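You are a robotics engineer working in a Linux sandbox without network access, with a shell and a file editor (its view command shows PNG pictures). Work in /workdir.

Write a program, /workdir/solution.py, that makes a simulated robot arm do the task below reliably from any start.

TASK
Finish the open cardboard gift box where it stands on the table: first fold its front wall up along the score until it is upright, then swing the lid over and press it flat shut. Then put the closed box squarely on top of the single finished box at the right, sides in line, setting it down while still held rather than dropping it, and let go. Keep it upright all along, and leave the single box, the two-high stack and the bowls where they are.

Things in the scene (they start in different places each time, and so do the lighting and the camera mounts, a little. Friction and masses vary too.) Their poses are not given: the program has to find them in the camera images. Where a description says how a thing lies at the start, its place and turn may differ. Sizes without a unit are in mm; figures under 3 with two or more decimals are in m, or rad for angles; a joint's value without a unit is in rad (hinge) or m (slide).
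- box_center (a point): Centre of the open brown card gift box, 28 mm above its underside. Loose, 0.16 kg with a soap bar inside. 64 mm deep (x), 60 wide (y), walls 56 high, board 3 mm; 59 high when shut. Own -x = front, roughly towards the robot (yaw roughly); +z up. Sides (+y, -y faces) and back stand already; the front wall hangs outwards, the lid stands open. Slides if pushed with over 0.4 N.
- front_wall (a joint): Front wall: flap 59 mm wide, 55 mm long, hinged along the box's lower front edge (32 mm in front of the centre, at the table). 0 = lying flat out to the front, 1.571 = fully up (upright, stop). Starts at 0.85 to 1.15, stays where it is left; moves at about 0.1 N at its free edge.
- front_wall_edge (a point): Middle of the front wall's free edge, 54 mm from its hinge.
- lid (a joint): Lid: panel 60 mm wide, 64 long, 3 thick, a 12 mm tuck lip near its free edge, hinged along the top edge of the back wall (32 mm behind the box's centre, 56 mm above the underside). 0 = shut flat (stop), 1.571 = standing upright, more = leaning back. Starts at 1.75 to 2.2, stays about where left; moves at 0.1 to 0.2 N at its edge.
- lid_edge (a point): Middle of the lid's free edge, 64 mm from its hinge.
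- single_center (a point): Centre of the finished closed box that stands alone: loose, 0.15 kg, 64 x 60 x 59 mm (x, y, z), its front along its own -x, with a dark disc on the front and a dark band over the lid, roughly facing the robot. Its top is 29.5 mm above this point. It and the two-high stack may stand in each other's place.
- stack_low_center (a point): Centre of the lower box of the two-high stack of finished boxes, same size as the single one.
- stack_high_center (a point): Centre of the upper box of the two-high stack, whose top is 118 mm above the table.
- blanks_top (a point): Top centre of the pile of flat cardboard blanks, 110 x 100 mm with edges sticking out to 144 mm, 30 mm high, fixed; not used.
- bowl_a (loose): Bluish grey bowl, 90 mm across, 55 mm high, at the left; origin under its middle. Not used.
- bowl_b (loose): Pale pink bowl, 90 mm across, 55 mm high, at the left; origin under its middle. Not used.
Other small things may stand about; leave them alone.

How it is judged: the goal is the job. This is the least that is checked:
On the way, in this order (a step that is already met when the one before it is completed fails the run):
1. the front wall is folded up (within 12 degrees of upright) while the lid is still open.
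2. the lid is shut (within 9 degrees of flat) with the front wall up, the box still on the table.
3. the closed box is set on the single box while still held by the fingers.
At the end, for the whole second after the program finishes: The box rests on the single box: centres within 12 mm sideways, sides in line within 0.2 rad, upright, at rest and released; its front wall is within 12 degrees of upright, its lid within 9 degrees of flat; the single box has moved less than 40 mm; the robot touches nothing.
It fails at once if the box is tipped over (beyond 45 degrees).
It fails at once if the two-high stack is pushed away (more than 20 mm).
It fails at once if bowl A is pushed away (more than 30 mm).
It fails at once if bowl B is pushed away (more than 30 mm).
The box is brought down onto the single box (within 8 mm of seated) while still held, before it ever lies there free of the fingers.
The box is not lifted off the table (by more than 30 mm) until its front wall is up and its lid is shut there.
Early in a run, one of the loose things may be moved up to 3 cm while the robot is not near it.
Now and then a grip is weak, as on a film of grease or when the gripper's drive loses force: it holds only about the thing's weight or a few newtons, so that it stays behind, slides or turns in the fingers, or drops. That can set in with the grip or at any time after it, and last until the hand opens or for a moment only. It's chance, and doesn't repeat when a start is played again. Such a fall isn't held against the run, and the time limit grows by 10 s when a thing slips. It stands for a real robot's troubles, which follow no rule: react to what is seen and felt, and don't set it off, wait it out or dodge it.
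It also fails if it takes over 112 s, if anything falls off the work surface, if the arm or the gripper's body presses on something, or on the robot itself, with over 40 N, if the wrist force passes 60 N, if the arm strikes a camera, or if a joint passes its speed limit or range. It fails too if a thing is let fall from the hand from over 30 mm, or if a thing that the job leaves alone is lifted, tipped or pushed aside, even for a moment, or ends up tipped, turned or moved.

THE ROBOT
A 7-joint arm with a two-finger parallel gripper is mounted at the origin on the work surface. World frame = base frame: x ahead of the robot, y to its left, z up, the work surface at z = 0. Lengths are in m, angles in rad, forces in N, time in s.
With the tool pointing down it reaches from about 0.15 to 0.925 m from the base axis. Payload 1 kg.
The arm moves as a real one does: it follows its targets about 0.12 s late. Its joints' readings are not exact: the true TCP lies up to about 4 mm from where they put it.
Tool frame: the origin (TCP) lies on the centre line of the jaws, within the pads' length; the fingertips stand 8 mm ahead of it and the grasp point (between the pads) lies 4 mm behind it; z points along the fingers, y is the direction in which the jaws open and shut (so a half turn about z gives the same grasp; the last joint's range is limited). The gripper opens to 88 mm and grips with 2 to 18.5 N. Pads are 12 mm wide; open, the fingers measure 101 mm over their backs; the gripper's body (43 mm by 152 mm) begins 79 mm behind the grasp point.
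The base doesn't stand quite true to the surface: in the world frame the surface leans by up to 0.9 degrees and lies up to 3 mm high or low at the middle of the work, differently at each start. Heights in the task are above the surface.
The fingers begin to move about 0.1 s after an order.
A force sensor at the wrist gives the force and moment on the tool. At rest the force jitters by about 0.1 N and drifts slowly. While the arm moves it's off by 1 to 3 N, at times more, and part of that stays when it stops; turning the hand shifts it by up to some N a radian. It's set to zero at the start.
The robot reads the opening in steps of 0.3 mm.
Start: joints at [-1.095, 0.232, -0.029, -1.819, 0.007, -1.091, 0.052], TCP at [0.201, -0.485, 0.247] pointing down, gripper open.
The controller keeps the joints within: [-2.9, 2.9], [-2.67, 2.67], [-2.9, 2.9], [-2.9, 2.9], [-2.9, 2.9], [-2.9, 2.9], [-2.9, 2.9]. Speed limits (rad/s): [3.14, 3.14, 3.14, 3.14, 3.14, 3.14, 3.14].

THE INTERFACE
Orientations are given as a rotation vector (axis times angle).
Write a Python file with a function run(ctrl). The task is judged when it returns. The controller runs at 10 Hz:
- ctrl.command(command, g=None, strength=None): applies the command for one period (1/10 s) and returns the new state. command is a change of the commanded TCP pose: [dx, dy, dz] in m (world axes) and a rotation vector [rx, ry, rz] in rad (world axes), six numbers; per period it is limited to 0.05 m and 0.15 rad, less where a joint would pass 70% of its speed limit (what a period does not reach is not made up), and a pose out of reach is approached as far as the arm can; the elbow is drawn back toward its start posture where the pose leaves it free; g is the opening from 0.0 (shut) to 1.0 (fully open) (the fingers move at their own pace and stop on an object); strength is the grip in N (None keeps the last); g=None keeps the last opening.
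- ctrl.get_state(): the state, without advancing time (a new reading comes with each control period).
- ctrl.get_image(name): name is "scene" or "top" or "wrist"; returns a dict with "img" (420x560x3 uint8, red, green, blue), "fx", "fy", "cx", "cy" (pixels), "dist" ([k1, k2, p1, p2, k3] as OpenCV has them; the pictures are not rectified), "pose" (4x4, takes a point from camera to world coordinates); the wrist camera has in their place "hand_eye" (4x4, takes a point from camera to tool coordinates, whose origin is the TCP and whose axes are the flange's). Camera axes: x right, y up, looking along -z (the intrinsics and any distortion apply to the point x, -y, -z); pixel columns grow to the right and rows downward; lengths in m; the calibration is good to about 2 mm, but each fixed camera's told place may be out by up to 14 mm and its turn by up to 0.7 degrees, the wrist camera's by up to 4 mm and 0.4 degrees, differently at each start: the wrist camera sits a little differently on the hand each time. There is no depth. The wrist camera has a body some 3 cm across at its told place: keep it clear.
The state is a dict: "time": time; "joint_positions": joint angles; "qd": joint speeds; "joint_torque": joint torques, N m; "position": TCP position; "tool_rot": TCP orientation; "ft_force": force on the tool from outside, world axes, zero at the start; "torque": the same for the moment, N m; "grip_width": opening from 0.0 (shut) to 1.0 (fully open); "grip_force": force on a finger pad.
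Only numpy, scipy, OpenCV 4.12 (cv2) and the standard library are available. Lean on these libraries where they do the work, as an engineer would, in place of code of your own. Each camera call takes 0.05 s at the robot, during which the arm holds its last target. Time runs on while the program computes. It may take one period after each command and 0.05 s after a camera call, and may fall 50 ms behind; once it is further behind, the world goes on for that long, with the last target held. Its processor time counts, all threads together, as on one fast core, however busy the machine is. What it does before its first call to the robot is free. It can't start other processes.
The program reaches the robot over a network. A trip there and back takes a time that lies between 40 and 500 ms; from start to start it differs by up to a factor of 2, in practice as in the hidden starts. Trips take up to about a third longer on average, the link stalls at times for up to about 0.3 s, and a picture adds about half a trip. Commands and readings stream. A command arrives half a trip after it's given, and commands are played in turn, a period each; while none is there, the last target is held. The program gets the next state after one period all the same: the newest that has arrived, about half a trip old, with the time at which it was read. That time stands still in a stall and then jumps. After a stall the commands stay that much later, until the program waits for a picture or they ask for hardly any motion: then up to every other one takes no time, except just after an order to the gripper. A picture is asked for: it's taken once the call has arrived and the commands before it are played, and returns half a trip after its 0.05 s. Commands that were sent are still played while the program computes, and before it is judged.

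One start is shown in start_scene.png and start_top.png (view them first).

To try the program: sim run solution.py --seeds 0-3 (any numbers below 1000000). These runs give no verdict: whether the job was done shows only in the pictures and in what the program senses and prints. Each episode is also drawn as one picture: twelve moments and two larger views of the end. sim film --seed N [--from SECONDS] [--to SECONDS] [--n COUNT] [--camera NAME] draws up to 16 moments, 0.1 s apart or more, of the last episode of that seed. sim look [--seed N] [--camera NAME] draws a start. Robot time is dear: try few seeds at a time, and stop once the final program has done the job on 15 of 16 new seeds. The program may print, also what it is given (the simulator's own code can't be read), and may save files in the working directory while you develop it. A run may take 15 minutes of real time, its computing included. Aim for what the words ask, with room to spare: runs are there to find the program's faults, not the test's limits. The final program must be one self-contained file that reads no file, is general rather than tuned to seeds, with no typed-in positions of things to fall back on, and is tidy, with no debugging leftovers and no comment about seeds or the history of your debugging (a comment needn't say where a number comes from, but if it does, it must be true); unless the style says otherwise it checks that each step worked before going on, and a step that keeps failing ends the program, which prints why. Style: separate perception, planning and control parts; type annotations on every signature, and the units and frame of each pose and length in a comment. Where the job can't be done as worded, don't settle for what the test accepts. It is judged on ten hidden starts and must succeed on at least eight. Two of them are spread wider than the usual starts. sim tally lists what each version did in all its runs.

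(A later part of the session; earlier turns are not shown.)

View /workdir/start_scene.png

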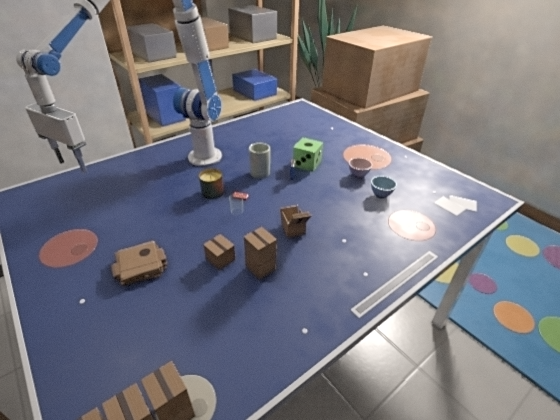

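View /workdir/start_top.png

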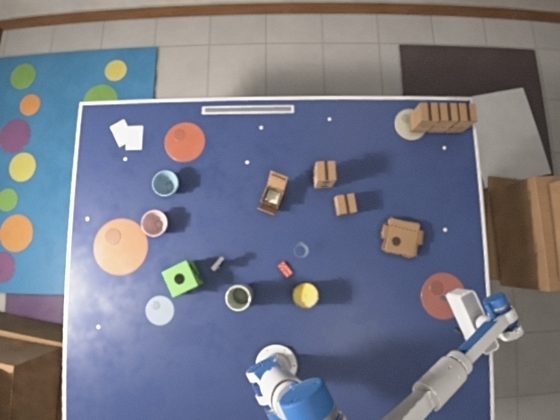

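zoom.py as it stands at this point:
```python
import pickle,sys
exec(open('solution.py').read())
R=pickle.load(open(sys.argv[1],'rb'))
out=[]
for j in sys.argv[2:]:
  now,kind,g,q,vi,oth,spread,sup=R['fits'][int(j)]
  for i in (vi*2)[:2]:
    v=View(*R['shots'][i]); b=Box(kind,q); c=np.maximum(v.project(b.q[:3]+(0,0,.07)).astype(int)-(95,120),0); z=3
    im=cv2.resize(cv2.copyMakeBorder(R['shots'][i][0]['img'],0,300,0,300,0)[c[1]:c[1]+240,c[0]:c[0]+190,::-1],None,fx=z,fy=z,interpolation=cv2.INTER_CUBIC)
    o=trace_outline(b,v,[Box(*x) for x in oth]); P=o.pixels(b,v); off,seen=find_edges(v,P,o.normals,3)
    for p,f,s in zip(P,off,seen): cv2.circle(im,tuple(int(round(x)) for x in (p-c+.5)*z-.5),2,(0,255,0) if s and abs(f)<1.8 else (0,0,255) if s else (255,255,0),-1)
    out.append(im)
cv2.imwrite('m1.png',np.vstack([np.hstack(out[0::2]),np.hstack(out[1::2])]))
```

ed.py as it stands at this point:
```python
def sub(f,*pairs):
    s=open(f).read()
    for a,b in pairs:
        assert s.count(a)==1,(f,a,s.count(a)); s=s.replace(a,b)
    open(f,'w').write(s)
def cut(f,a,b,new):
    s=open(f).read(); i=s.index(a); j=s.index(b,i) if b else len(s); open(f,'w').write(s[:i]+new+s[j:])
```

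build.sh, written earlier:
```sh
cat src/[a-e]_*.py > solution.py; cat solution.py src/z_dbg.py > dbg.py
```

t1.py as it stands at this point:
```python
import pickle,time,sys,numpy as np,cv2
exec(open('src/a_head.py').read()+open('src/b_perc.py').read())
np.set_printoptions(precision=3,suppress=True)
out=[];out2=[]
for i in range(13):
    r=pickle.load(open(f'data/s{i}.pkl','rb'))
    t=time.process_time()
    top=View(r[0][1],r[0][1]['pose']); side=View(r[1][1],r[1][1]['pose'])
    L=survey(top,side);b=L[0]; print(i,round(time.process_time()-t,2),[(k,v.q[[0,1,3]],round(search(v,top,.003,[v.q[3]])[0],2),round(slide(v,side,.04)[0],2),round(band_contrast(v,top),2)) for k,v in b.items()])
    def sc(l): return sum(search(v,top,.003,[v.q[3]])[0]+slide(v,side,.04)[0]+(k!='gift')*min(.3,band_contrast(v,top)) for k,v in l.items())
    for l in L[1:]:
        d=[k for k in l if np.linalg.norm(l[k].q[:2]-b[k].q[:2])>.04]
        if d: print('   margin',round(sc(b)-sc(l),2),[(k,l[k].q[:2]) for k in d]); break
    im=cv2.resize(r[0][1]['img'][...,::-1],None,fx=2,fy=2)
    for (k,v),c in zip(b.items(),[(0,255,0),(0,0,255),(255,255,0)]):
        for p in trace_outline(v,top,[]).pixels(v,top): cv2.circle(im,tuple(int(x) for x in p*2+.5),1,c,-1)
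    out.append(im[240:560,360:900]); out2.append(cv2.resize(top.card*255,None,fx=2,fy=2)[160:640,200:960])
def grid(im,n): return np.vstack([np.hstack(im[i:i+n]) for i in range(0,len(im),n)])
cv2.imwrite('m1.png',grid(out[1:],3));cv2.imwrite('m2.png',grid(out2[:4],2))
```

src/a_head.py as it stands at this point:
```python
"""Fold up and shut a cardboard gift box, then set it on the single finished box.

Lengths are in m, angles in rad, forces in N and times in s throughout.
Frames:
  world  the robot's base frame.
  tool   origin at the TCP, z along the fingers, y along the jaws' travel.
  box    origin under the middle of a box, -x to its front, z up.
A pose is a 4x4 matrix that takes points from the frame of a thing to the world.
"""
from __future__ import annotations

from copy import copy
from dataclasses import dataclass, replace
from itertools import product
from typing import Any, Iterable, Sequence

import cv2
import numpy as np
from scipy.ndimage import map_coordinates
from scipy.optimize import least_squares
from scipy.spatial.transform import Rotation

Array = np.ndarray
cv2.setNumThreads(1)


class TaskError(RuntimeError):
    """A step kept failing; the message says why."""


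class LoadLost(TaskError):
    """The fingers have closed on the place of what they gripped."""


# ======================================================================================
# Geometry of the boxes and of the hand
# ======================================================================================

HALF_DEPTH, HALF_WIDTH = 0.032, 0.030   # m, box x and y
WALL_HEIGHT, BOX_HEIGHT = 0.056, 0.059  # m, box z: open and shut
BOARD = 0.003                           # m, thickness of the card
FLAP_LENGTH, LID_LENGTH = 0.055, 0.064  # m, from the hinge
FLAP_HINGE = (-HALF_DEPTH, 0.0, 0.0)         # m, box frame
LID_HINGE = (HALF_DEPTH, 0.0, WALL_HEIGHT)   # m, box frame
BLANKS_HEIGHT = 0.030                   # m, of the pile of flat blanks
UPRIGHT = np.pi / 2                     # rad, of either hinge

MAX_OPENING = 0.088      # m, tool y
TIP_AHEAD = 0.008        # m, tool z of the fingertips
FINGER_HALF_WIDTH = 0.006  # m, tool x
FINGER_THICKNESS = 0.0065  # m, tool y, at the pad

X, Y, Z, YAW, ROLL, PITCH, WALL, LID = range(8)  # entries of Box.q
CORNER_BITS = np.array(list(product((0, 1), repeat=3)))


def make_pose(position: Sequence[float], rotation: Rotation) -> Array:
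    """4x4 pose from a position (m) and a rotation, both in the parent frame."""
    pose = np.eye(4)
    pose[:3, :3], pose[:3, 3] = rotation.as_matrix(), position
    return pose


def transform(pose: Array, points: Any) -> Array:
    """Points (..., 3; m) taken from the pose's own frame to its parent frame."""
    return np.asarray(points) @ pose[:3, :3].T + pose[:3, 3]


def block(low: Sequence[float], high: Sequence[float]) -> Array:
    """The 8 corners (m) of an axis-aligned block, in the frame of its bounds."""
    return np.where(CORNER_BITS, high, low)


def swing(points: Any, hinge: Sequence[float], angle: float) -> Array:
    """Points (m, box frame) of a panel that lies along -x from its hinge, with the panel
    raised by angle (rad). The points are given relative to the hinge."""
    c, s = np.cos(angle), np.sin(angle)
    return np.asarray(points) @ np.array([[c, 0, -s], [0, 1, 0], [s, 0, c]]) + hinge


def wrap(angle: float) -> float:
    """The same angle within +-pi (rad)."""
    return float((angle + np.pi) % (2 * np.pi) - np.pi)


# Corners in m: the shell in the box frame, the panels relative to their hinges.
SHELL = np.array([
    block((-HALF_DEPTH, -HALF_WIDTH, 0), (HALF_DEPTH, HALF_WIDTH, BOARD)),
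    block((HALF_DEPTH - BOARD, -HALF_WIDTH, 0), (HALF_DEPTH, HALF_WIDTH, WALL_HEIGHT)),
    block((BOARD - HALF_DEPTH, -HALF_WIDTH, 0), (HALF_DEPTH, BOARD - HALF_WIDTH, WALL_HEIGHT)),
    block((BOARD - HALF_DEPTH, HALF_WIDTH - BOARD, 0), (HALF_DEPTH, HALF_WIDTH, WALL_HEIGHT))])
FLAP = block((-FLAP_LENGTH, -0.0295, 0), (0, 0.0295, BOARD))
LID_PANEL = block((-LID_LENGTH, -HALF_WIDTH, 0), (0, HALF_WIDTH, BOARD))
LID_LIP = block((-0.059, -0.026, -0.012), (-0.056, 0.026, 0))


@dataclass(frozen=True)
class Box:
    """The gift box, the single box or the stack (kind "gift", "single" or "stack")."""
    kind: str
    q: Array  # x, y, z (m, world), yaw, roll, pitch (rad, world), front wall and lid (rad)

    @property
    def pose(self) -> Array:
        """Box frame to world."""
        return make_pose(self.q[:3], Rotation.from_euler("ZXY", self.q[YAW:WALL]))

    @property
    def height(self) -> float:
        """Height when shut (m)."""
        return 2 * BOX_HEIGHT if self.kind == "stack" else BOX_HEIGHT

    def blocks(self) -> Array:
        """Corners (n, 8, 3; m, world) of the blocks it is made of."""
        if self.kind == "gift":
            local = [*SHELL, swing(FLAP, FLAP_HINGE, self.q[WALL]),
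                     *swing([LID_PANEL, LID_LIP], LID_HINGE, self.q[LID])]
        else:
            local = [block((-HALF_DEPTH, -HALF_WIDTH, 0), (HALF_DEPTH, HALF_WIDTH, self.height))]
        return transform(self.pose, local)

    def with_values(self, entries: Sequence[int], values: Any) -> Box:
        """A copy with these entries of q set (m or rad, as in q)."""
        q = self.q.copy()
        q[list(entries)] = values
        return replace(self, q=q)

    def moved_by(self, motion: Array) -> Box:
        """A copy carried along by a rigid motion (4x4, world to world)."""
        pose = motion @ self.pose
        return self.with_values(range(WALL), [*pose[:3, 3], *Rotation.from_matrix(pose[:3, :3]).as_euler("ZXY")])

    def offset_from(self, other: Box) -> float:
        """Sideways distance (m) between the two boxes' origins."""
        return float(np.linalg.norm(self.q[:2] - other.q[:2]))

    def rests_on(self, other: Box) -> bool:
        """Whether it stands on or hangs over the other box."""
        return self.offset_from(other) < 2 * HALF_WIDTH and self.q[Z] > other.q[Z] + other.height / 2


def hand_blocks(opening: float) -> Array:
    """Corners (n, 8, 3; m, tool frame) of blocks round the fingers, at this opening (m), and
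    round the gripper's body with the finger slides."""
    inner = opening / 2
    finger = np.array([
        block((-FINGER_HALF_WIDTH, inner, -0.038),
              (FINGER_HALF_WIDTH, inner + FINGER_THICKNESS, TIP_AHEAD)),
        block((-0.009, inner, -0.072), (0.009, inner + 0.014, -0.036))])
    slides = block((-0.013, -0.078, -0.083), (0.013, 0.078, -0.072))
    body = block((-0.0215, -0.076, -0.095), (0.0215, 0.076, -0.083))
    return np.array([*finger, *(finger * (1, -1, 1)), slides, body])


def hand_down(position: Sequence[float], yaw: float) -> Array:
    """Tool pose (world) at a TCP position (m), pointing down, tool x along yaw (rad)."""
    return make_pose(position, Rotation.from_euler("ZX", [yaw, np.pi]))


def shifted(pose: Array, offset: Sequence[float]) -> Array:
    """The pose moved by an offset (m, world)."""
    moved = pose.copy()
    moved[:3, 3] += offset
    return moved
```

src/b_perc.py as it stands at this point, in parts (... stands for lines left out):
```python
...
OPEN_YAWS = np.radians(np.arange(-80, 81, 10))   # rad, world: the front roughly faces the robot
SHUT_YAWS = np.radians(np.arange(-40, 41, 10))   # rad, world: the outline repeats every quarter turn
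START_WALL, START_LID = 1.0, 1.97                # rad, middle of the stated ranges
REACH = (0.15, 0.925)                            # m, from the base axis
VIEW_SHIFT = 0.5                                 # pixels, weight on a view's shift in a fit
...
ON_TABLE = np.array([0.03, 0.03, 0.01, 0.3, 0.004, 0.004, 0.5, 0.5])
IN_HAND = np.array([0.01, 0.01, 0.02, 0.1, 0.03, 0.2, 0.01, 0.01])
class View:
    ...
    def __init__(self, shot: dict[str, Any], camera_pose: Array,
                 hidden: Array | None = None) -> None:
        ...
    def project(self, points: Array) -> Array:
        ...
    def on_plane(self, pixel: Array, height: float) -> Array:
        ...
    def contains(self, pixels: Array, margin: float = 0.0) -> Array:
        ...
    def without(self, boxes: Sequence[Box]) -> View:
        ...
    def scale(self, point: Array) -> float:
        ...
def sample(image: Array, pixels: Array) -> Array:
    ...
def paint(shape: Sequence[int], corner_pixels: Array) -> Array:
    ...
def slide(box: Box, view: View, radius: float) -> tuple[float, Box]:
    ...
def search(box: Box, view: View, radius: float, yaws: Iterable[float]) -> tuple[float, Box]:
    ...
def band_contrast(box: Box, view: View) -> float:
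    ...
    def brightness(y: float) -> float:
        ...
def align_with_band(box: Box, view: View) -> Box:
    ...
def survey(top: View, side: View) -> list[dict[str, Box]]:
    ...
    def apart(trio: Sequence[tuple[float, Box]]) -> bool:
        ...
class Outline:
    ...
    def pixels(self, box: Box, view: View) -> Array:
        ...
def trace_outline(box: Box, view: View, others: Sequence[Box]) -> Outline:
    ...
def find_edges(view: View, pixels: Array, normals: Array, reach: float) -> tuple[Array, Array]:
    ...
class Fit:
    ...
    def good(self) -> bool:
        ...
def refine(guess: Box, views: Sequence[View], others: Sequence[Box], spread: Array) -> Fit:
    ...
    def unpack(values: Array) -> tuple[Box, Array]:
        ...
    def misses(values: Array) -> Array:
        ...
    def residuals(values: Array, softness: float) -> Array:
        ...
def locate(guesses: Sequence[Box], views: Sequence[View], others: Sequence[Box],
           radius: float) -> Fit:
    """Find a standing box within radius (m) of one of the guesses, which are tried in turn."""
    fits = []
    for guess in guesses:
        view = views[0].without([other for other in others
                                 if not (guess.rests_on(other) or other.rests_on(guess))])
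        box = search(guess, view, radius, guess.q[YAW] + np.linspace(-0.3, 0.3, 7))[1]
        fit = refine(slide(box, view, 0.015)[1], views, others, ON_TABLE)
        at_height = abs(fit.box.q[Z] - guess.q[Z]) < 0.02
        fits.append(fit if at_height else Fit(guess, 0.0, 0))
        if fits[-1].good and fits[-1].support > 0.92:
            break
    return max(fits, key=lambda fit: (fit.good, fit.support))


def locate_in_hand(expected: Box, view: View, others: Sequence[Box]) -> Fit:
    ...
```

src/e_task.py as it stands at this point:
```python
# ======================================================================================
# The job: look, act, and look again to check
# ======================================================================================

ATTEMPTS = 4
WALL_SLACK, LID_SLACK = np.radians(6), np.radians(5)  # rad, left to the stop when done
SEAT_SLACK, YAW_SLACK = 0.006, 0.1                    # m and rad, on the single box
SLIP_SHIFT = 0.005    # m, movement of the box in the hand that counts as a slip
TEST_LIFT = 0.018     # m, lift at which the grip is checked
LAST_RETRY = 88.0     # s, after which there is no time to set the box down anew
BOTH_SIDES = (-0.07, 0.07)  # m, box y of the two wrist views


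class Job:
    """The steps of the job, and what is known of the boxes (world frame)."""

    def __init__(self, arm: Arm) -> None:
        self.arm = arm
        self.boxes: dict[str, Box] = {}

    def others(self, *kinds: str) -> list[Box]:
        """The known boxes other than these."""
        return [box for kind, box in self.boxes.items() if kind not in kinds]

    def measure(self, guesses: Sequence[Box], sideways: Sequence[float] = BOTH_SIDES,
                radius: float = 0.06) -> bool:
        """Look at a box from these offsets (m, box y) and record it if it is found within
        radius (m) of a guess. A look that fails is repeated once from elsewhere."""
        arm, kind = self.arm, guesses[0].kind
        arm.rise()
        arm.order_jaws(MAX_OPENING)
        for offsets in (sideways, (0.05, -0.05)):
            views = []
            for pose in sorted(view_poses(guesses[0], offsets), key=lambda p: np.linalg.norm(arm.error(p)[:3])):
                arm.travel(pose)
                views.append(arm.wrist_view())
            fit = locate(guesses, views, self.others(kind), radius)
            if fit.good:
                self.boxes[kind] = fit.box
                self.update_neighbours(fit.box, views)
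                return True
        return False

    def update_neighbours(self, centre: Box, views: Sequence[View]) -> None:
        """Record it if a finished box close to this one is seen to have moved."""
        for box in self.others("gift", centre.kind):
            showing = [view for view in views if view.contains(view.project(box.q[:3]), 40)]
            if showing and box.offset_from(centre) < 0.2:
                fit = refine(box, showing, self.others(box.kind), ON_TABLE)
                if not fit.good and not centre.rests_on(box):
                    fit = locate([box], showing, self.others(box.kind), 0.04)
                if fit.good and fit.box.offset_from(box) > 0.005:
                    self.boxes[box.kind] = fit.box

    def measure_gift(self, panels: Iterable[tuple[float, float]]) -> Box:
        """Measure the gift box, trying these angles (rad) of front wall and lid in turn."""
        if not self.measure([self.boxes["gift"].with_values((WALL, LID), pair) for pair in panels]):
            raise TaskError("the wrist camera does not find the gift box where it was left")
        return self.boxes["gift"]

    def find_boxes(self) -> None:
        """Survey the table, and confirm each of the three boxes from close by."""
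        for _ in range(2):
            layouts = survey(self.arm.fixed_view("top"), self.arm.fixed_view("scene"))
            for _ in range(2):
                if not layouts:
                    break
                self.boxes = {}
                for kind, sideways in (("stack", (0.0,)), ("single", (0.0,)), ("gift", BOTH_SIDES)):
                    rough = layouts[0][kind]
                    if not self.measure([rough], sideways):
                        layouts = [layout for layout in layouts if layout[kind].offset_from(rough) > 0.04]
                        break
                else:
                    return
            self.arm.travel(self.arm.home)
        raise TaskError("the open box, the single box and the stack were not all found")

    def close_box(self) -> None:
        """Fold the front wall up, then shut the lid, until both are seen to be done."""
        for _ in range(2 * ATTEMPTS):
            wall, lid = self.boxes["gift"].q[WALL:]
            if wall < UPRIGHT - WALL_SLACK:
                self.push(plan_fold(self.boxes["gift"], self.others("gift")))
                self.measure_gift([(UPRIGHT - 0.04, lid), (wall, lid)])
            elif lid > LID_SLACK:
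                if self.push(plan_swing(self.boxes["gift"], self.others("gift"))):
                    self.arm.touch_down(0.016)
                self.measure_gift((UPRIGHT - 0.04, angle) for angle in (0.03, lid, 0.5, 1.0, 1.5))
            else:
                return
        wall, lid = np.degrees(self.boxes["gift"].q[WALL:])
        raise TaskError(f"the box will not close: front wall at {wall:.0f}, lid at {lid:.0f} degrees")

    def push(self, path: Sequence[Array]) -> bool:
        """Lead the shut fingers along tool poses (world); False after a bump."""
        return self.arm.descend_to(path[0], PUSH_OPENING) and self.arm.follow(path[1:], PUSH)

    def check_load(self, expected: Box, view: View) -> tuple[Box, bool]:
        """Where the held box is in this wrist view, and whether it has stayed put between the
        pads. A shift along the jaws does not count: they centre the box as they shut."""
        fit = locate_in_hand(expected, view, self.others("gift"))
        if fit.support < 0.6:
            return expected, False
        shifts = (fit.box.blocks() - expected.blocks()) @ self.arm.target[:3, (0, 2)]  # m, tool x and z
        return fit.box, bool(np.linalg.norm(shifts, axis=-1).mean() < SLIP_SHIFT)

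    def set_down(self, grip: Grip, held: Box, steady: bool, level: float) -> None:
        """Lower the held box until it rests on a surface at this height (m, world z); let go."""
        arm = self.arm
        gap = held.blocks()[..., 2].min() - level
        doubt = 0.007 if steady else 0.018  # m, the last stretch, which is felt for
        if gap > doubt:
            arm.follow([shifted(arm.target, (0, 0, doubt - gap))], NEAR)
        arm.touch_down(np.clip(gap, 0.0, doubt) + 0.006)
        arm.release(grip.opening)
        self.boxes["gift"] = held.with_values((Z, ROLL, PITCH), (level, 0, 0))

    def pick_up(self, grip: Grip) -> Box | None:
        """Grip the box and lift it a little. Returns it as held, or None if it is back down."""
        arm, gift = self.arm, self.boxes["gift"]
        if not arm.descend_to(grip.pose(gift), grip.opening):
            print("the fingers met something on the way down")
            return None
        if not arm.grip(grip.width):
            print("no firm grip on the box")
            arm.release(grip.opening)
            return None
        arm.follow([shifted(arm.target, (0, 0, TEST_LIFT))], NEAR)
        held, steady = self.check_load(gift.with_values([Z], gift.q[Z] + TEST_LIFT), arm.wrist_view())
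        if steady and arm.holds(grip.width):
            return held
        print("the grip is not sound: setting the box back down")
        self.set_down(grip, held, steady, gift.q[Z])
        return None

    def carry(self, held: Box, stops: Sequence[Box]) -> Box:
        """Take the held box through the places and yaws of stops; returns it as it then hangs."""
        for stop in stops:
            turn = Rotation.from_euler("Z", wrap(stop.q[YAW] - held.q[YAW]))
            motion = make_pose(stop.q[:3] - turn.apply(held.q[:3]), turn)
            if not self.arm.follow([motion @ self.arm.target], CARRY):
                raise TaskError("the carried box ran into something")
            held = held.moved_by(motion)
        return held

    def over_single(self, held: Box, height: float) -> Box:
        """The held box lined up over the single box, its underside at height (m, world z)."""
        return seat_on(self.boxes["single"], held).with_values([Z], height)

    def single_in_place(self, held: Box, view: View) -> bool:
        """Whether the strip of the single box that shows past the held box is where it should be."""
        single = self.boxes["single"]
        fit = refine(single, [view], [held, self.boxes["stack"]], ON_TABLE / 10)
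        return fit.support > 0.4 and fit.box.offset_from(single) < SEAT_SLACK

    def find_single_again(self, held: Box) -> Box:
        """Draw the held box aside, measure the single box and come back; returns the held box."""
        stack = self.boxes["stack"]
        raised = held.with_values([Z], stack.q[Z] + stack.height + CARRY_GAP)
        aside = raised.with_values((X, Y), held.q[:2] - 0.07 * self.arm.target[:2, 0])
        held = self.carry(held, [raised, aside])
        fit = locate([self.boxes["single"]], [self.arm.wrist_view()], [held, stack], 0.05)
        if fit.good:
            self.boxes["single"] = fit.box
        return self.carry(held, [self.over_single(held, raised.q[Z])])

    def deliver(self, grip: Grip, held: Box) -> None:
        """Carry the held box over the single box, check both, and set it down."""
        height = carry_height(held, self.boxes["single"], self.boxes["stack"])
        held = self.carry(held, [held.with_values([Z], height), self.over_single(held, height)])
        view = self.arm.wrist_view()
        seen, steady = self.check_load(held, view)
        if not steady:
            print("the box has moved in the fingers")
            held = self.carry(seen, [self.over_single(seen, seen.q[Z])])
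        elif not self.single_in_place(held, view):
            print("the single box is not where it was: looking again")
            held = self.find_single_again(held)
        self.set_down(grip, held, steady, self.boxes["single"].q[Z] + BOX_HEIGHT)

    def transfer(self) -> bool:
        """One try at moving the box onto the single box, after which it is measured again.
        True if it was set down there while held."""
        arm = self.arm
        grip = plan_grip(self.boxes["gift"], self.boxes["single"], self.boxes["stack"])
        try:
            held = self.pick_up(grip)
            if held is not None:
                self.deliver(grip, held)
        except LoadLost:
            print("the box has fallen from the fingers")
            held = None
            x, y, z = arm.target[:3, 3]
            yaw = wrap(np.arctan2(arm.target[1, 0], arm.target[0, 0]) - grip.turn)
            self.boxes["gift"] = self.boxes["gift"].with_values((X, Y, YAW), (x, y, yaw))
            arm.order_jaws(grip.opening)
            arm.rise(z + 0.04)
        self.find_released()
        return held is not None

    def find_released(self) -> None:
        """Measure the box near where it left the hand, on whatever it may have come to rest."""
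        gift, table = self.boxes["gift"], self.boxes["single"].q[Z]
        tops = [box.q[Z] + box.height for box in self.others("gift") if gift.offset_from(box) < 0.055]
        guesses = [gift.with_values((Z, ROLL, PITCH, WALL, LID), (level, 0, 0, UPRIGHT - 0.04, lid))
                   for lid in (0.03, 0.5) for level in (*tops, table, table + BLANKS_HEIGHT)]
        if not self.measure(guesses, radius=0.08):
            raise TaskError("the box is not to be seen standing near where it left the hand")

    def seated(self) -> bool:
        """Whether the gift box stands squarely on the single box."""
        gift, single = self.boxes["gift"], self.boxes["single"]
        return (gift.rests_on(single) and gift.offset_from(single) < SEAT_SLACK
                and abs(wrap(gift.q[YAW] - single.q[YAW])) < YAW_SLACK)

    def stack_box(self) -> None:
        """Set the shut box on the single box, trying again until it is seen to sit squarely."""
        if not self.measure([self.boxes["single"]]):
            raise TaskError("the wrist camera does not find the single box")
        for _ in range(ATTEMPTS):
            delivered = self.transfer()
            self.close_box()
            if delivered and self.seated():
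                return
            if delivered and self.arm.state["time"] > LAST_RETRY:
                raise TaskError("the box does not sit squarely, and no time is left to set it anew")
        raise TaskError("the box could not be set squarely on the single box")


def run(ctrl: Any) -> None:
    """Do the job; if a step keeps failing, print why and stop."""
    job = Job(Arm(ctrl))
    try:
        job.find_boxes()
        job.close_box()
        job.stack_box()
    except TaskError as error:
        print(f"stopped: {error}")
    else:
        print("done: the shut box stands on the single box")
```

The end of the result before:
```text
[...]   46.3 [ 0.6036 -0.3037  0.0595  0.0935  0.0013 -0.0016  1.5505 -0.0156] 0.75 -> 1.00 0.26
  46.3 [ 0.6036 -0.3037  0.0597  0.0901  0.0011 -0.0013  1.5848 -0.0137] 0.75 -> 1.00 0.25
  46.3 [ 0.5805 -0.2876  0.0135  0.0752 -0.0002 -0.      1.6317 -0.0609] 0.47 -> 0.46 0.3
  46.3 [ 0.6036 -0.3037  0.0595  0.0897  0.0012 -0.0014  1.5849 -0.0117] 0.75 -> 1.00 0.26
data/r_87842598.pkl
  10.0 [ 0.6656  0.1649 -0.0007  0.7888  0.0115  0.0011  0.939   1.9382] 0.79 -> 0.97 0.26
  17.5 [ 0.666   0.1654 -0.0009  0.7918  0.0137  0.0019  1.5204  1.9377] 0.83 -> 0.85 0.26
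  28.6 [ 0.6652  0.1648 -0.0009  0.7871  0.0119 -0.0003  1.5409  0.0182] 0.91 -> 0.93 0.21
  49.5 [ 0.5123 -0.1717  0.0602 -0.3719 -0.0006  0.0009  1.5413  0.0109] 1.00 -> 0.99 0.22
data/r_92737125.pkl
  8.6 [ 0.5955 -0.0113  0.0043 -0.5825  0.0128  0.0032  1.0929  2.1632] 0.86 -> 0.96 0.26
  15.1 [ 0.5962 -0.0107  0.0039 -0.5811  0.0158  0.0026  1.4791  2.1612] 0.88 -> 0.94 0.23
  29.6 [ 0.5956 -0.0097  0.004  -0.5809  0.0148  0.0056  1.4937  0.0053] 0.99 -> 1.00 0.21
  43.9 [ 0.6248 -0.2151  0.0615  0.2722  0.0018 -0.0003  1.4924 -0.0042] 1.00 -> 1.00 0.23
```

```bash
cd /workdir; cat > zoom.py <<'E'
import pickle,sys
exec(open('solution.py').read())
out=[]
for a in sys.argv[1:]:
  fn,j=a.split(':'); R=pickle.load(open(f'data/r_{fn}.pkl','rb'))
  now,kind,g,q,vi,oth,spread,sup=R['fits'][int(j)]
  for i in (vi*2)[:2]:
    v=View(*R['shots'][i]); b=refine(Box(kind,q),[v],[Box(*x) for x in oth],spread).box; c=np.maximum(v.project(b.q[:3]+(0,0,.07)).astype(int)-(95,120),0); z=3
    im=cv2.resize(cv2.copyMakeBorder(R['shots'][i][0]['img'],0,300,0,300,0)[c[1]:c[1]+240,c[0]:c[0]+190,::-1],None,fx=z,fy=z,interpolation=cv2.INTER_CUBIC)
    o=trace_outline(b,v,[Box(*x) for x in oth]); P=o.pixels(b,v); off,seen=find_edges(v,P,o.normals,3)
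    for p,f,s in zip(P,off,seen): cv2.circle(im,tuple(int(round(x)) for x in (p-c+.5)*z-.5),2,(0,255,0) if s and abs(f)<1.5 else (0,0,255) if s else (255,255,0),-1)
    out.append(im)
cv2.imwrite('m1.png',np.vstack([np.hstack(out[0::2]),np.hstack(out[1::2])]))
E
python3 zoom.py 86895504:3 86895504:5 87842598:3
```

View /workdir/m1.png

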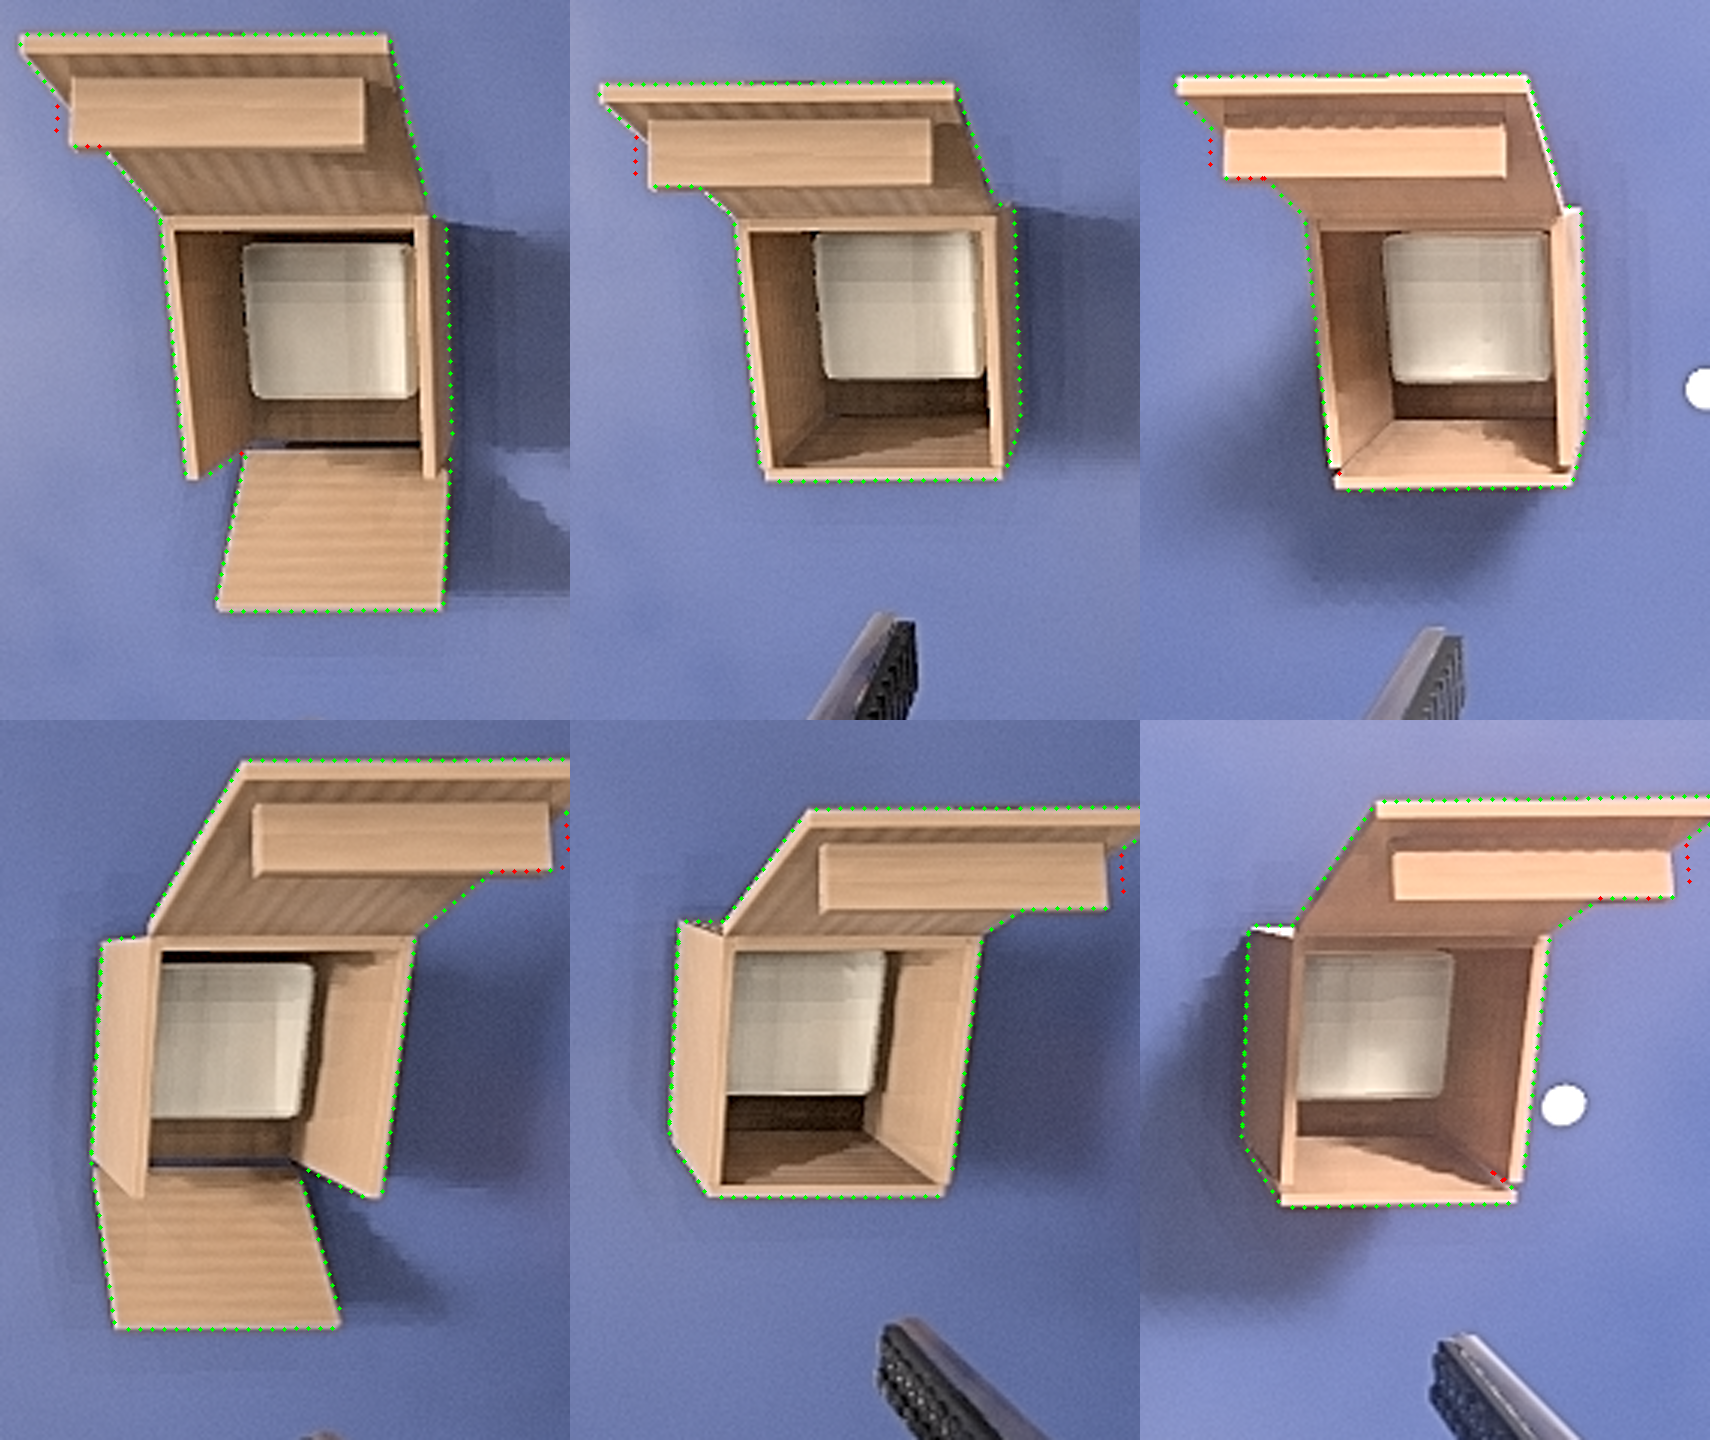

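```bash
cd /workdir; python3 - <<'E'
from ed import *
sub('src/a_head.py',("(-0.059, -0.026, -0.012), (-0.056, 0.026, 0)","(-0.059, -0.0235, -0.0125), (-0.056, 0.0235, 0)"))
sub('src/b_perc.py',("support > 0.92:","support > 0.87:"))
f='src/e_task.py'
sub(f,("self.measure_gift([(UPRIGHT - 0.04, lid), (wall, lid)])","self.measure_gift((angle, lid) for angle in (WALL_UP, 1.35, 1.15, wall))"),
("(UPRIGHT - 0.04, angle) for angle in (0.03, lid, 0.5, 1.0, 1.5)","(WALL_UP, angle) for angle in (LID_DOWN, 0.4, 0.9, 1.5, lid)"),
("UPRIGHT - 0.04, lid))\n                   for lid in (0.03, 0.5)","WALL_UP, lid))\n                   for lid in (LID_DOWN, 0.4)"),
("SEAT_SLACK, YAW","WALL_UP, LID_DOWN = UPRIGHT - 0.04, 0.03              # rad, first guesses after closing\nSEAT_SLACK, YAW"),
('''        if not self.measure([self.boxes["single"]]):
            raise TaskError("the wrist camera does not find the single box")
''','''        for kind, sideways in (("single", BOTH_SIDES), ("gift", BOTH_SIDES[:1])):
            if not self.measure([self.boxes[kind]], sideways):
                raise TaskError(f"the wrist camera does not find the {kind} box where it was")
'''))
E
sh build.sh; sim run dbg.py --seeds 5-12 > log.txt; cut -c1-130 log.txt
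```

```text
seed 5: ran (43.15 s, 1.38 s of it while the program computed)
  peaks (forces smoothed over 0.04 s; joint_speed as a share of its limit): {'wrist_N': 15.86, 'joint_speed': 0.47}
  printed:
      3.1 fit stack [ 0.5868 -0.3842 -0.0058 -0.0273  0.      0.0017  1.      1.97  ] sup 1.00 n 89 cpu 0.08
      5.4 fit single [ 0.5578 -0.1255 -0.0024  0.3897  0.0001  0.0002  1.      1.97  ] sup 1.00 n 84 cpu 0.09
      7.7 fit gift [ 0.5056  0.0949 -0.0003 -0.0353  0.0112  0.0011  0.8799  1.9161] sup 0.99 n 313 cpu 0.39
      14.9 fit gift [ 0.5097  0.0946 -0.0003 -0.0386  0.0135  0.0007  1.5633  1.9168] sup 1.00 n 282 cpu 0.23
      24.5 fit gift [ 0.5094  0.0949 -0.0004 -0.0362  0.0148 -0.0013  1.5456  0.0051] sup 1.00 n 293 cpu 0.25
      27.5 fit single [ 0.5576 -0.1244 -0.0043  0.39    0.006  -0.0035  1.      1.97  ] sup 1.00 n 170 cpu 0.17
      29.2 fit gift [ 0.5102  0.095  -0.0008 -0.0362  0.0141 -0.002   1.5473  0.0006] sup 1.00 n 144 cpu 0.16
      32.7 fit gift [ 0.509   0.0935  0.0167 -0.0372  0.0157 -0.0013  1.5473  0.0014] sup 1.00 n 133 cpu 0.16
      35.1 fit gift [ 0.5574 -0.1249  0.0729  0.3923  0.0145 -0.0012  1.5473 -0.0002] sup 1.00 n 71 cpu 0.15
      35.1 fit single [ 0.5573 -0.1243 -0.0045  0.3847  0.006  -0.0035  1.      1.97  ] sup 1.00 n 30 cpu 0.06
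      41.2 fit gift [ 0.5576 -0.1254  0.0561  0.3869  0.0011 -0.0006  1.5473 -0.0097] sup 1.00 n 124 cpu 0.19
      41.2 fit single [ 0.5563 -0.1249 -0.003   0.3885  0.0062 -0.0034  1.      1.97  ] sup 1.00 n 26 cpu 0.14
    done: the shut box stands on the single box
    data/r_83000019.pkl
seed 6: ran (49.63 s, 1.58 s of it while the program computed)
  peaks (forces smoothed over 0.04 s; joint_speed as a share of its limit): {'wrist_N': 13.03, 'joint_speed': 0.22}
  printed:
      3.5 fit stack [ 0.6384 -0.1504  0.0036  0.1682 -0.      0.0099  1.      1.97  ] sup 0.90 n 92 cpu 0.09
      5.2 fit single [ 0.4916 -0.2414  0.0039 -0.2501 -0.0001  0.0035  1.      1.97  ] sup 0.99 n 84 cpu 0.08
      8.5 fit gift [0.5948 0.0643 0.0041 0.2579 0.0112 0.0037 1.1354 2.0366] sup 0.90 n 360 cpu 0.48
      15.7 fit gift [0.5947 0.0646 0.0055 0.259  0.0103 0.0045 1.5701 2.0385] sup 0.99 n 294 cpu 0.35
      27.2 fit gift [ 0.5939  0.0648  0.0069  0.2573  0.0106  0.0126  1.5946 -0.0366] sup 1.00 n 256 cpu 0.34
      30.8 fit single [ 0.4922 -0.2405  0.0029 -0.2485  0.0026  0.0079  1.      1.97  ] sup 1.00 n 178 cpu 0.24
      32.9 fit gift [ 0.595   0.064   0.0056  0.2573  0.0098  0.0144  1.6991 -0.0174] sup 1.00 n 125 cpu 0.16
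      36.5 fit gift [ 0.5956  0.0619  0.0223  0.2633  0.0017  0.0061  1.6991 -0.0108] sup 1.00 n 136 cpu 0.18
      39.4 fit gift [ 0.4932 -0.2407  0.0796 -0.25    0.0002  0.0097  1.6991 -0.0077] sup 1.00 n 75 cpu 0.11
      39.4 fit single [ 0.492  -0.2409  0.003  -0.2478  0.0026  0.0079  1.      1.97  ] sup 1.00 n 31 cpu 0.08
      47.6 fit gift [ 0.4932 -0.2399  0.0642 -0.2528  0.0006  0.0033  1.5697 -0.0031] sup 0.97 n 127 cpu 0.30
      47.6 fit single [ 0.4912 -0.2401  0.0058 -0.2473  0.0027  0.008   1.      1.97  ] sup 1.00 n 36 cpu 0.21
    done: the shut box stands on the single box
    data/r_83512250.pkl
seed 7: ran (52.98 s, 1.56 s of it while the program computed)
  peaks (forces smoothed over 0.04 s; joint_speed as a share of its limit): {'wrist_N': 14.75, 'joint_speed': 0.39}
  printed:
      3.4 fit stack [ 0.5636 -0.1782  0.0011 -0.2664  0.0005  0.0013  1.      1.97  ] sup 1.00 n 90 cpu 0.08
      5.1 fit single [ 0.5944 -0.2989 -0.0003 -0.2504  0.0001  0.0016  1.      1.97  ] sup 1.00 n 82 cpu 0.08
      5.1 fit stack [ 0.5647 -0.1781  0.0015 -0.2636 -0.0028  0.      1.      1.97  ] sup 1.00 n 109 cpu 0.08
      9.0 fit gift [ 0.5024  0.1013  0.0038 -0.7069  0.016   0.0023  0.9192  2.1476] sup 1.00 n 321 cpu 0.29
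      17.0 fit gift [ 0.5032  0.1012  0.0037 -0.7041  0.0172  0.0036  1.5649  2.1483] sup 0.99 n 301 cpu 0.22
      28.5 fit gift [ 0.5024  0.1018  0.0036 -0.7055  0.0184  0.0106  1.5776 -0.0088] sup 1.00 n 255 cpu 0.33
      32.5 fit single [ 0.5944 -0.2983 -0.0013 -0.2501  0.0063  0.0026  1.      1.97  ] sup 0.98 n 173 cpu 0.23
      32.5 fit stack [ 0.5646 -0.1784  0.0017 -0.2614 -0.0023  0.0063  1.      1.97  ] sup 0.99 n 180 cpu 0.23
      35.2 fit gift [ 0.5028  0.1005  0.0046 -0.7122  0.0165  0.013   1.5776 -0.0334] sup 1.00 n 124 cpu 0.15
      39.0 fit gift [ 0.5036  0.1004  0.0216 -0.7012  0.0137  0.0026  1.5776 -0.0184] sup 1.00 n 131 cpu 0.11
      42.8 fit gift [ 0.5942 -0.2982  0.137  -0.2541  0.0136  0.0064  1.5776 -0.0173] sup 0.90 n 86 cpu 0.11
      42.8 fit single [ 0.5941 -0.2985 -0.0011 -0.2557  0.0063  0.0026  1.      1.97  ] sup 1.00 n 31 cpu 0.06
      50.7 fit gift [ 0.5927 -0.2991  0.0595 -0.2563  0.0014  0.0016  1.5799 -0.0175] sup 1.00 n 119 cpu 0.21
      50.7 fit stack [ 0.5639 -0.1785  0.0014 -0.2635 -0.0012  0.0044  1.      1.97  ] sup 0.99 n 168 cpu 0.15
      50.7 fit single [ 0.5938 -0.2986  0.0027 -0.2451  0.0066  0.0028  1.      1.97  ] sup 1.00 n 46 cpu 0.15
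    done: the shut box stands on the single box
    data/r_87183995.pkl
seed 8: ran (54.69 s, 1.82 s of it while the program computed)
  peaks (forces smoothed over 0.04 s; joint_speed as a share of its limit): {'wrist_N': 15.67, 'joint_speed': 0.33}
  printed:
      3.7 fit stack [ 0.6173 -0.1505  0.0013 -0.3842  0.0002  0.0019  1.      1.97  ] sup 1.00 n 91 cpu 0.09
      6.3 fit single [ 0.4503 -0.475   0.0003  0.004  -0.      0.0035  1.      1.97  ] sup 1.00 n 82 cpu 0.09
      10.8 fit gift [0.501  0.2541 0.0009 0.1382 0.0004 0.0006 1.1071 1.9284] sup 0.99 n 334 cpu 0.27
      17.8 fit gift [ 0.5003  0.2544  0.0012  0.137  -0.0014  0.0018  1.5721  1.9322] sup 1.00 n 278 cpu 0.22
      28.5 fit gift [ 0.4996  0.2542  0.0006  0.136  -0.0012  0.0081  1.581  -0.0063] sup 1.00 n 255 cpu 0.28
      32.9 fit single [ 0.4511 -0.4751  0.0005  0.0033 -0.0004  0.0053  1.      1.97  ] sup 1.00 n 176 cpu 0.15
      36.3 fit gift [ 0.5015  0.2542  0.0005  0.1389 -0.0022  0.0081  1.6015 -0.0049] sup 1.00 n 125 cpu 0.12
      39.8 fit gift [ 0.5005  0.2547  0.0184  0.1412 -0.0019  0.0034  1.6015 -0.007 ] sup 1.00 n 126 cpu 0.18
      45.0 fit gift [ 0.4518 -0.4748  0.0769  0.0027  0.      0.0064  1.6015 -0.0073] sup 1.00 n 64 cpu 0.11
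      45.0 fit single [ 0.4504 -0.4745  0.0005 -0.0016 -0.0004  0.0053  1.      1.97  ] sup 1.00 n 30 cpu 0.08
      52.6 fit gift [ 0.4512 -0.4752  0.0606 -0.0085 -0.      0.0029  1.5674 -0.0087] sup 1.00 n 122 cpu 0.24
      52.6 fit single [ 0.449  -0.4748  0.0016  0.0052 -0.0003  0.0054  1.      1.97  ] sup 1.00 n 31 cpu 0.17
    done: the shut box stands on the single box
    data/r_81603110.pkl
seed 9: ran (52.76 s, 1.68 s of it while the program computed)
  peaks (forces smoothed over 0.04 s; joint_speed as a share of its limit): {'wrist_N': 16.02, 'joint_speed': 0.21}
  printed:
      3.7 fit stack [ 0.6509 -0.1856  0.0004  0.2788  0.0004  0.0088  1.      1.97  ] sup 0.99 n 92 cpu 0.09
      5.7 fit single [ 0.5083 -0.3982  0.0028 -0.044  -0.0003  0.0021  1.      1.97  ] sup 1.00 n 83 cpu 0.08
      9.8 fit gift [ 0.5337  0.1703 -0.      0.1936 -0.0016  0.0029  1.0628  2.1602] sup 0.99 n 350 cpu 0.34
      17.1 fit gift [ 0.5348  0.1711  0.      0.1994 -0.0025  0.0043  1.5628  2.1627] sup 0.99 n 295 cpu 0.26
      28.2 fit gift [ 0.5344  0.1712  0.0002  0.2003 -0.0026  0.0063  1.5774  0.0035] sup 1.00 n 255 cpu 0.25
      32.1 fit single [ 0.5079 -0.3982  0.0011 -0.0432 -0.0028  0.0043  1.      1.97  ] sup 1.00 n 176 cpu 0.23
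      35.0 fit gift [ 0.5354  0.1703  0.0004  0.1966 -0.0041  0.0076  1.5886 -0.0163] sup 1.00 n 125 cpu 0.16
      38.8 fit gift [ 0.5345  0.1682  0.0174  0.1992 -0.0004  0.0063  1.5886 -0.0109] sup 1.00 n 134 cpu 0.18
      43.1 fit gift [ 0.5086 -0.3979  0.0774 -0.0416 -0.0004  0.0071  1.5886 -0.01  ] sup 1.00 n 72 cpu 0.13
      43.1 fit single [ 0.5071 -0.3982  0.0011 -0.0434 -0.0028  0.0043  1.      1.97  ] sup 1.00 n 30 cpu 0.09
      50.6 fit gift [ 0.509  -0.398   0.062  -0.0481 -0.0001  0.0018  1.5707 -0.0033] sup 1.00 n 127 cpu 0.30
      50.6 fit single [ 0.507  -0.3981  0.003  -0.0416 -0.0028  0.0042  1.      1.97  ] sup 1.00 n 37 cpu 0.21
    done: the shut box stands on the single box
    data/r_87640385.pkl
seed 10: ran (49.56 s, 1.64 s of it while the program computed)
  peaks (forces smoothed over 0.04 s; joint_speed as a share of its limit): {'wrist_N': 13.7, 'joint_speed': 0.51}
  printed:
      3.8 fit stack [ 0.6376 -0.1371 -0.0019  0.3348  0.0007  0.0091  1.      1.97  ] sup 0.93 n 89 cpu 0.13
      5.8 fit single [ 0.5797 -0.3691 -0.0037  0.299  -0.0001  0.003   1.      1.97  ] sup 1.00 n 81 cpu 0.08
      9.7 fit gift [ 0.532  -0.0638 -0.0011 -0.7154  0.0051  0.0027  0.9923  1.82  ] sup 0.99 n 329 cpu 0.49
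      17.2 fit gift [ 0.5318 -0.0633 -0.0007 -0.7185  0.0031  0.0044  1.5613  1.8265] sup 1.00 n 269 cpu 0.27
      27.0 fit gift [ 0.5315 -0.0634 -0.001  -0.7185  0.0037  0.0098  1.5689  0.0001] sup 1.00 n 252 cpu 0.29
      30.7 fit single [ 0.5796 -0.3684 -0.0039  0.2963  0.0066  0.0061  1.      1.97  ] sup 1.00 n 169 cpu 0.22
      33.1 fit gift [ 0.532  -0.0638  0.0003 -0.7256  0.0032  0.0098  1.5822 -0.0263] sup 1.00 n 124 cpu 0.12
      36.8 fit gift [ 0.5332 -0.0623  0.0168 -0.7233  0.004   0.0093  1.5822 -0.0177] sup 1.00 n 126 cpu 0.18
      40.1 fit gift [ 0.5801 -0.3686  0.1345  0.2964  0.0044  0.0104  1.5822 -0.0164] sup 1.00 n 80 cpu 0.15
      40.1 fit single [ 0.5795 -0.3684 -0.0037  0.2964  0.0066  0.0061  1.      1.97  ] sup 1.00 n 31 cpu 0.10
      47.5 fit gift [ 0.5804 -0.369   0.0558  0.2936  0.0012  0.0016  1.5552 -0.0014] sup 1.00 n 122 cpu 0.33
      47.5 fit single [ 0.5785 -0.3683 -0.0041  0.2991  0.0068  0.0062  1.      1.97  ] sup 1.00 n 32 cpu 0.24
    done: the shut box stands on the single box
    data/r_83995396.pkl
seed 11: ran (48.46 s, 2.94 s of it while the program computed)
  peaks (forces smoothed over 0.04 s; joint_speed as a share of its limit): {'wrist_N': 14.68, 'joint_speed': 0.47}
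  printed:
      4.2 fit stack [ 0.5482 -0.3698 -0.0013  0.1353 -0.0002  0.0014  1.      1.97  ] sup 1.00 n 92 cpu 0.08
      6.3 fit single [ 0.5714 -0.1105 -0.0027 -0.0259 -0.0001  0.0011  1.      1.97  ] sup 1.00 n 84 cpu 0.07
      9.4 fit gift [ 0.5268  0.0223 -0.0037 -0.4962 -0.0028 -0.0012  0.8926  2.1532] sup 0.99 n 331 cpu 0.35
      9.4 fit single [ 0.5697 -0.1094 -0.0033 -0.025  -0.0033 -0.0042  1.      1.97  ] sup 0.97 n 120 cpu 0.19
      17.2 fit gift [ 0.5264  0.023  -0.0036 -0.4962 -0.003  -0.0012  1.5435  2.1583] sup 0.98 n 276 cpu 0.26
      17.2 fit single [ 0.5691 -0.1091 -0.0038 -0.0232 -0.0012  0.0005  1.      1.97  ] sup 1.00 n 106 cpu 0.17
      28.3 fit gift [ 0.526   0.023  -0.0043 -0.4966 -0.0023 -0.0039  1.5444  0.0082] sup 1.00 n 286 cpu 0.34
      28.3 fit single [ 0.569  -0.109  -0.0036 -0.0259 -0.0004  0.0011  1.      1.97  ] sup 1.00 n 114 cpu 0.26
      31.5 fit single [ 0.5721 -0.1097 -0.0041 -0.0282 -0.002  -0.0008  1.      1.97  ] sup 1.00 n 169 cpu 0.17
      33.3 fit gift [ 0.5268  0.0221 -0.0046 -0.4983 -0.0032 -0.0047  1.5385 -0.0049] sup 1.00 n 123 cpu 0.18
      33.3 fit single [ 0.5693 -0.1099 -0.0047 -0.0278 -0.0023 -0.0008  1.      1.97  ] sup 1.00 n 62 cpu 0.16
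      37.1 fit gift [ 0.5255  0.0209  0.0133 -0.4888 -0.0052 -0.0066  1.5385 -0.0043] sup 1.00 n 134 cpu 0.12
      39.2 fit gift [ 0.5722 -0.1088  0.0733 -0.0296 -0.0047 -0.0044  1.5385 -0.0061] sup 0.99 n 72 cpu 0.14
      39.2 fit single [ 0.572  -0.1085 -0.0044 -0.0296 -0.002  -0.0008  1.      1.97  ] sup 1.00 n 31 cpu 0.07
      46.2 fit gift [ 0.5725 -0.1095  0.0571 -0.0349  0.0001  0.0003  1.5576 -0.0122] sup 1.00 n 127 cpu 0.32
      46.2 fit single [ 0.5708 -0.11   -0.001  -0.0268 -0.002  -0.0008  1.      1.97  ] sup 1.00 n 37 cpu 0.20
    done: the shut box stands on the single box
    data/r_88746575.pkl
seed 12: ran (49.57 s, 1.84 s of it while the program computed)
  peaks (forces smoothed over 0.04 s; joint_speed as a share of its limit): {'wrist_N': 16.09, 'joint_speed': 0.38}
  printed:
      4.1 fit stack [ 0.6333 -0.1571  0.0071 -0.3712  0.0001 -0.0052  1.      1.97  ] sup 1.00 n 94 cpu 0.09
      6.0 fit single [ 0.4284 -0.2399  0.0046 -0.0338 -0.0002  0.0017  1.      1.97  ] sup 1.00 n 84 cpu 0.08
      9.2 fit gift [ 0.4805  0.0673  0.0035 -0.2595  0.0003 -0.0015  0.9625  1.8321] sup 0.99 n 315 cpu 0.29
      16.6 fit gift [ 0.483   0.066   0.0036 -0.2616  0.0002 -0.0028  1.5605  1.8341] sup 0.98 n 280 cpu 0.38
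      27.8 fit gift [ 0.4827  0.0664  0.0033 -0.261   0.     -0.0085  1.5426  0.0093] sup 1.00 n 295 cpu 0.23
      31.4 fit single [ 0.4298 -0.2399  0.0037 -0.0322 -0.0018 -0.0049  1.      1.97  ] sup 0.99 n 179 cpu 0.20
      33.6 fit gift [ 0.4839  0.0653  0.0029 -0.2594 -0.0011 -0.01    1.5431  0.0106] sup 1.00 n 145 cpu 0.18
      37.4 fit gift [ 0.4828  0.0654  0.0206 -0.2602  0.0016 -0.0129  1.5431  0.0067] sup 1.00 n 127 cpu 0.17
      40.5 fit gift [ 0.4294 -0.2396  0.0807 -0.0324  0.0015 -0.0121  1.5431  0.0045] sup 1.00 n 67 cpu 0.15
      40.5 fit single [ 0.4296 -0.24    0.0035 -0.0356 -0.0018 -0.0049  1.      1.97  ] sup 1.00 n 31 cpu 0.10
      47.4 fit gift [ 0.4291 -0.2389  0.0635 -0.0317 -0.0006 -0.0014  1.5446 -0.0087] sup 1.00 n 126 cpu 0.26
      47.4 fit single [ 0.4281 -0.2395  0.0019 -0.0353 -0.0018 -0.0048  1.      1.97  ] sup 1.00 n 36 cpu 0.20
    done: the shut box stands on the single box
    data/r_89236421.pkl
seed 5 drawn, picture: /workdir/pics/film_26_5.png
seed 6 drawn, picture: /workdir/pics/film_26_6.png
seed 7 drawn, picture: /workdir/pics/film_26_7.png
seed 8 drawn, picture: /workdir/pics/film_26_8.png
seed 9 drawn, picture: /workdir/pics/film_26_9.png
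seed 10 drawn, picture: /workdir/pics/film_26_10.png
seed 11 drawn, picture: /workdir/pics/film_26_11.png
seed 12 drawn, picture: /workdir/pics/film_26_12.png
8 run
```

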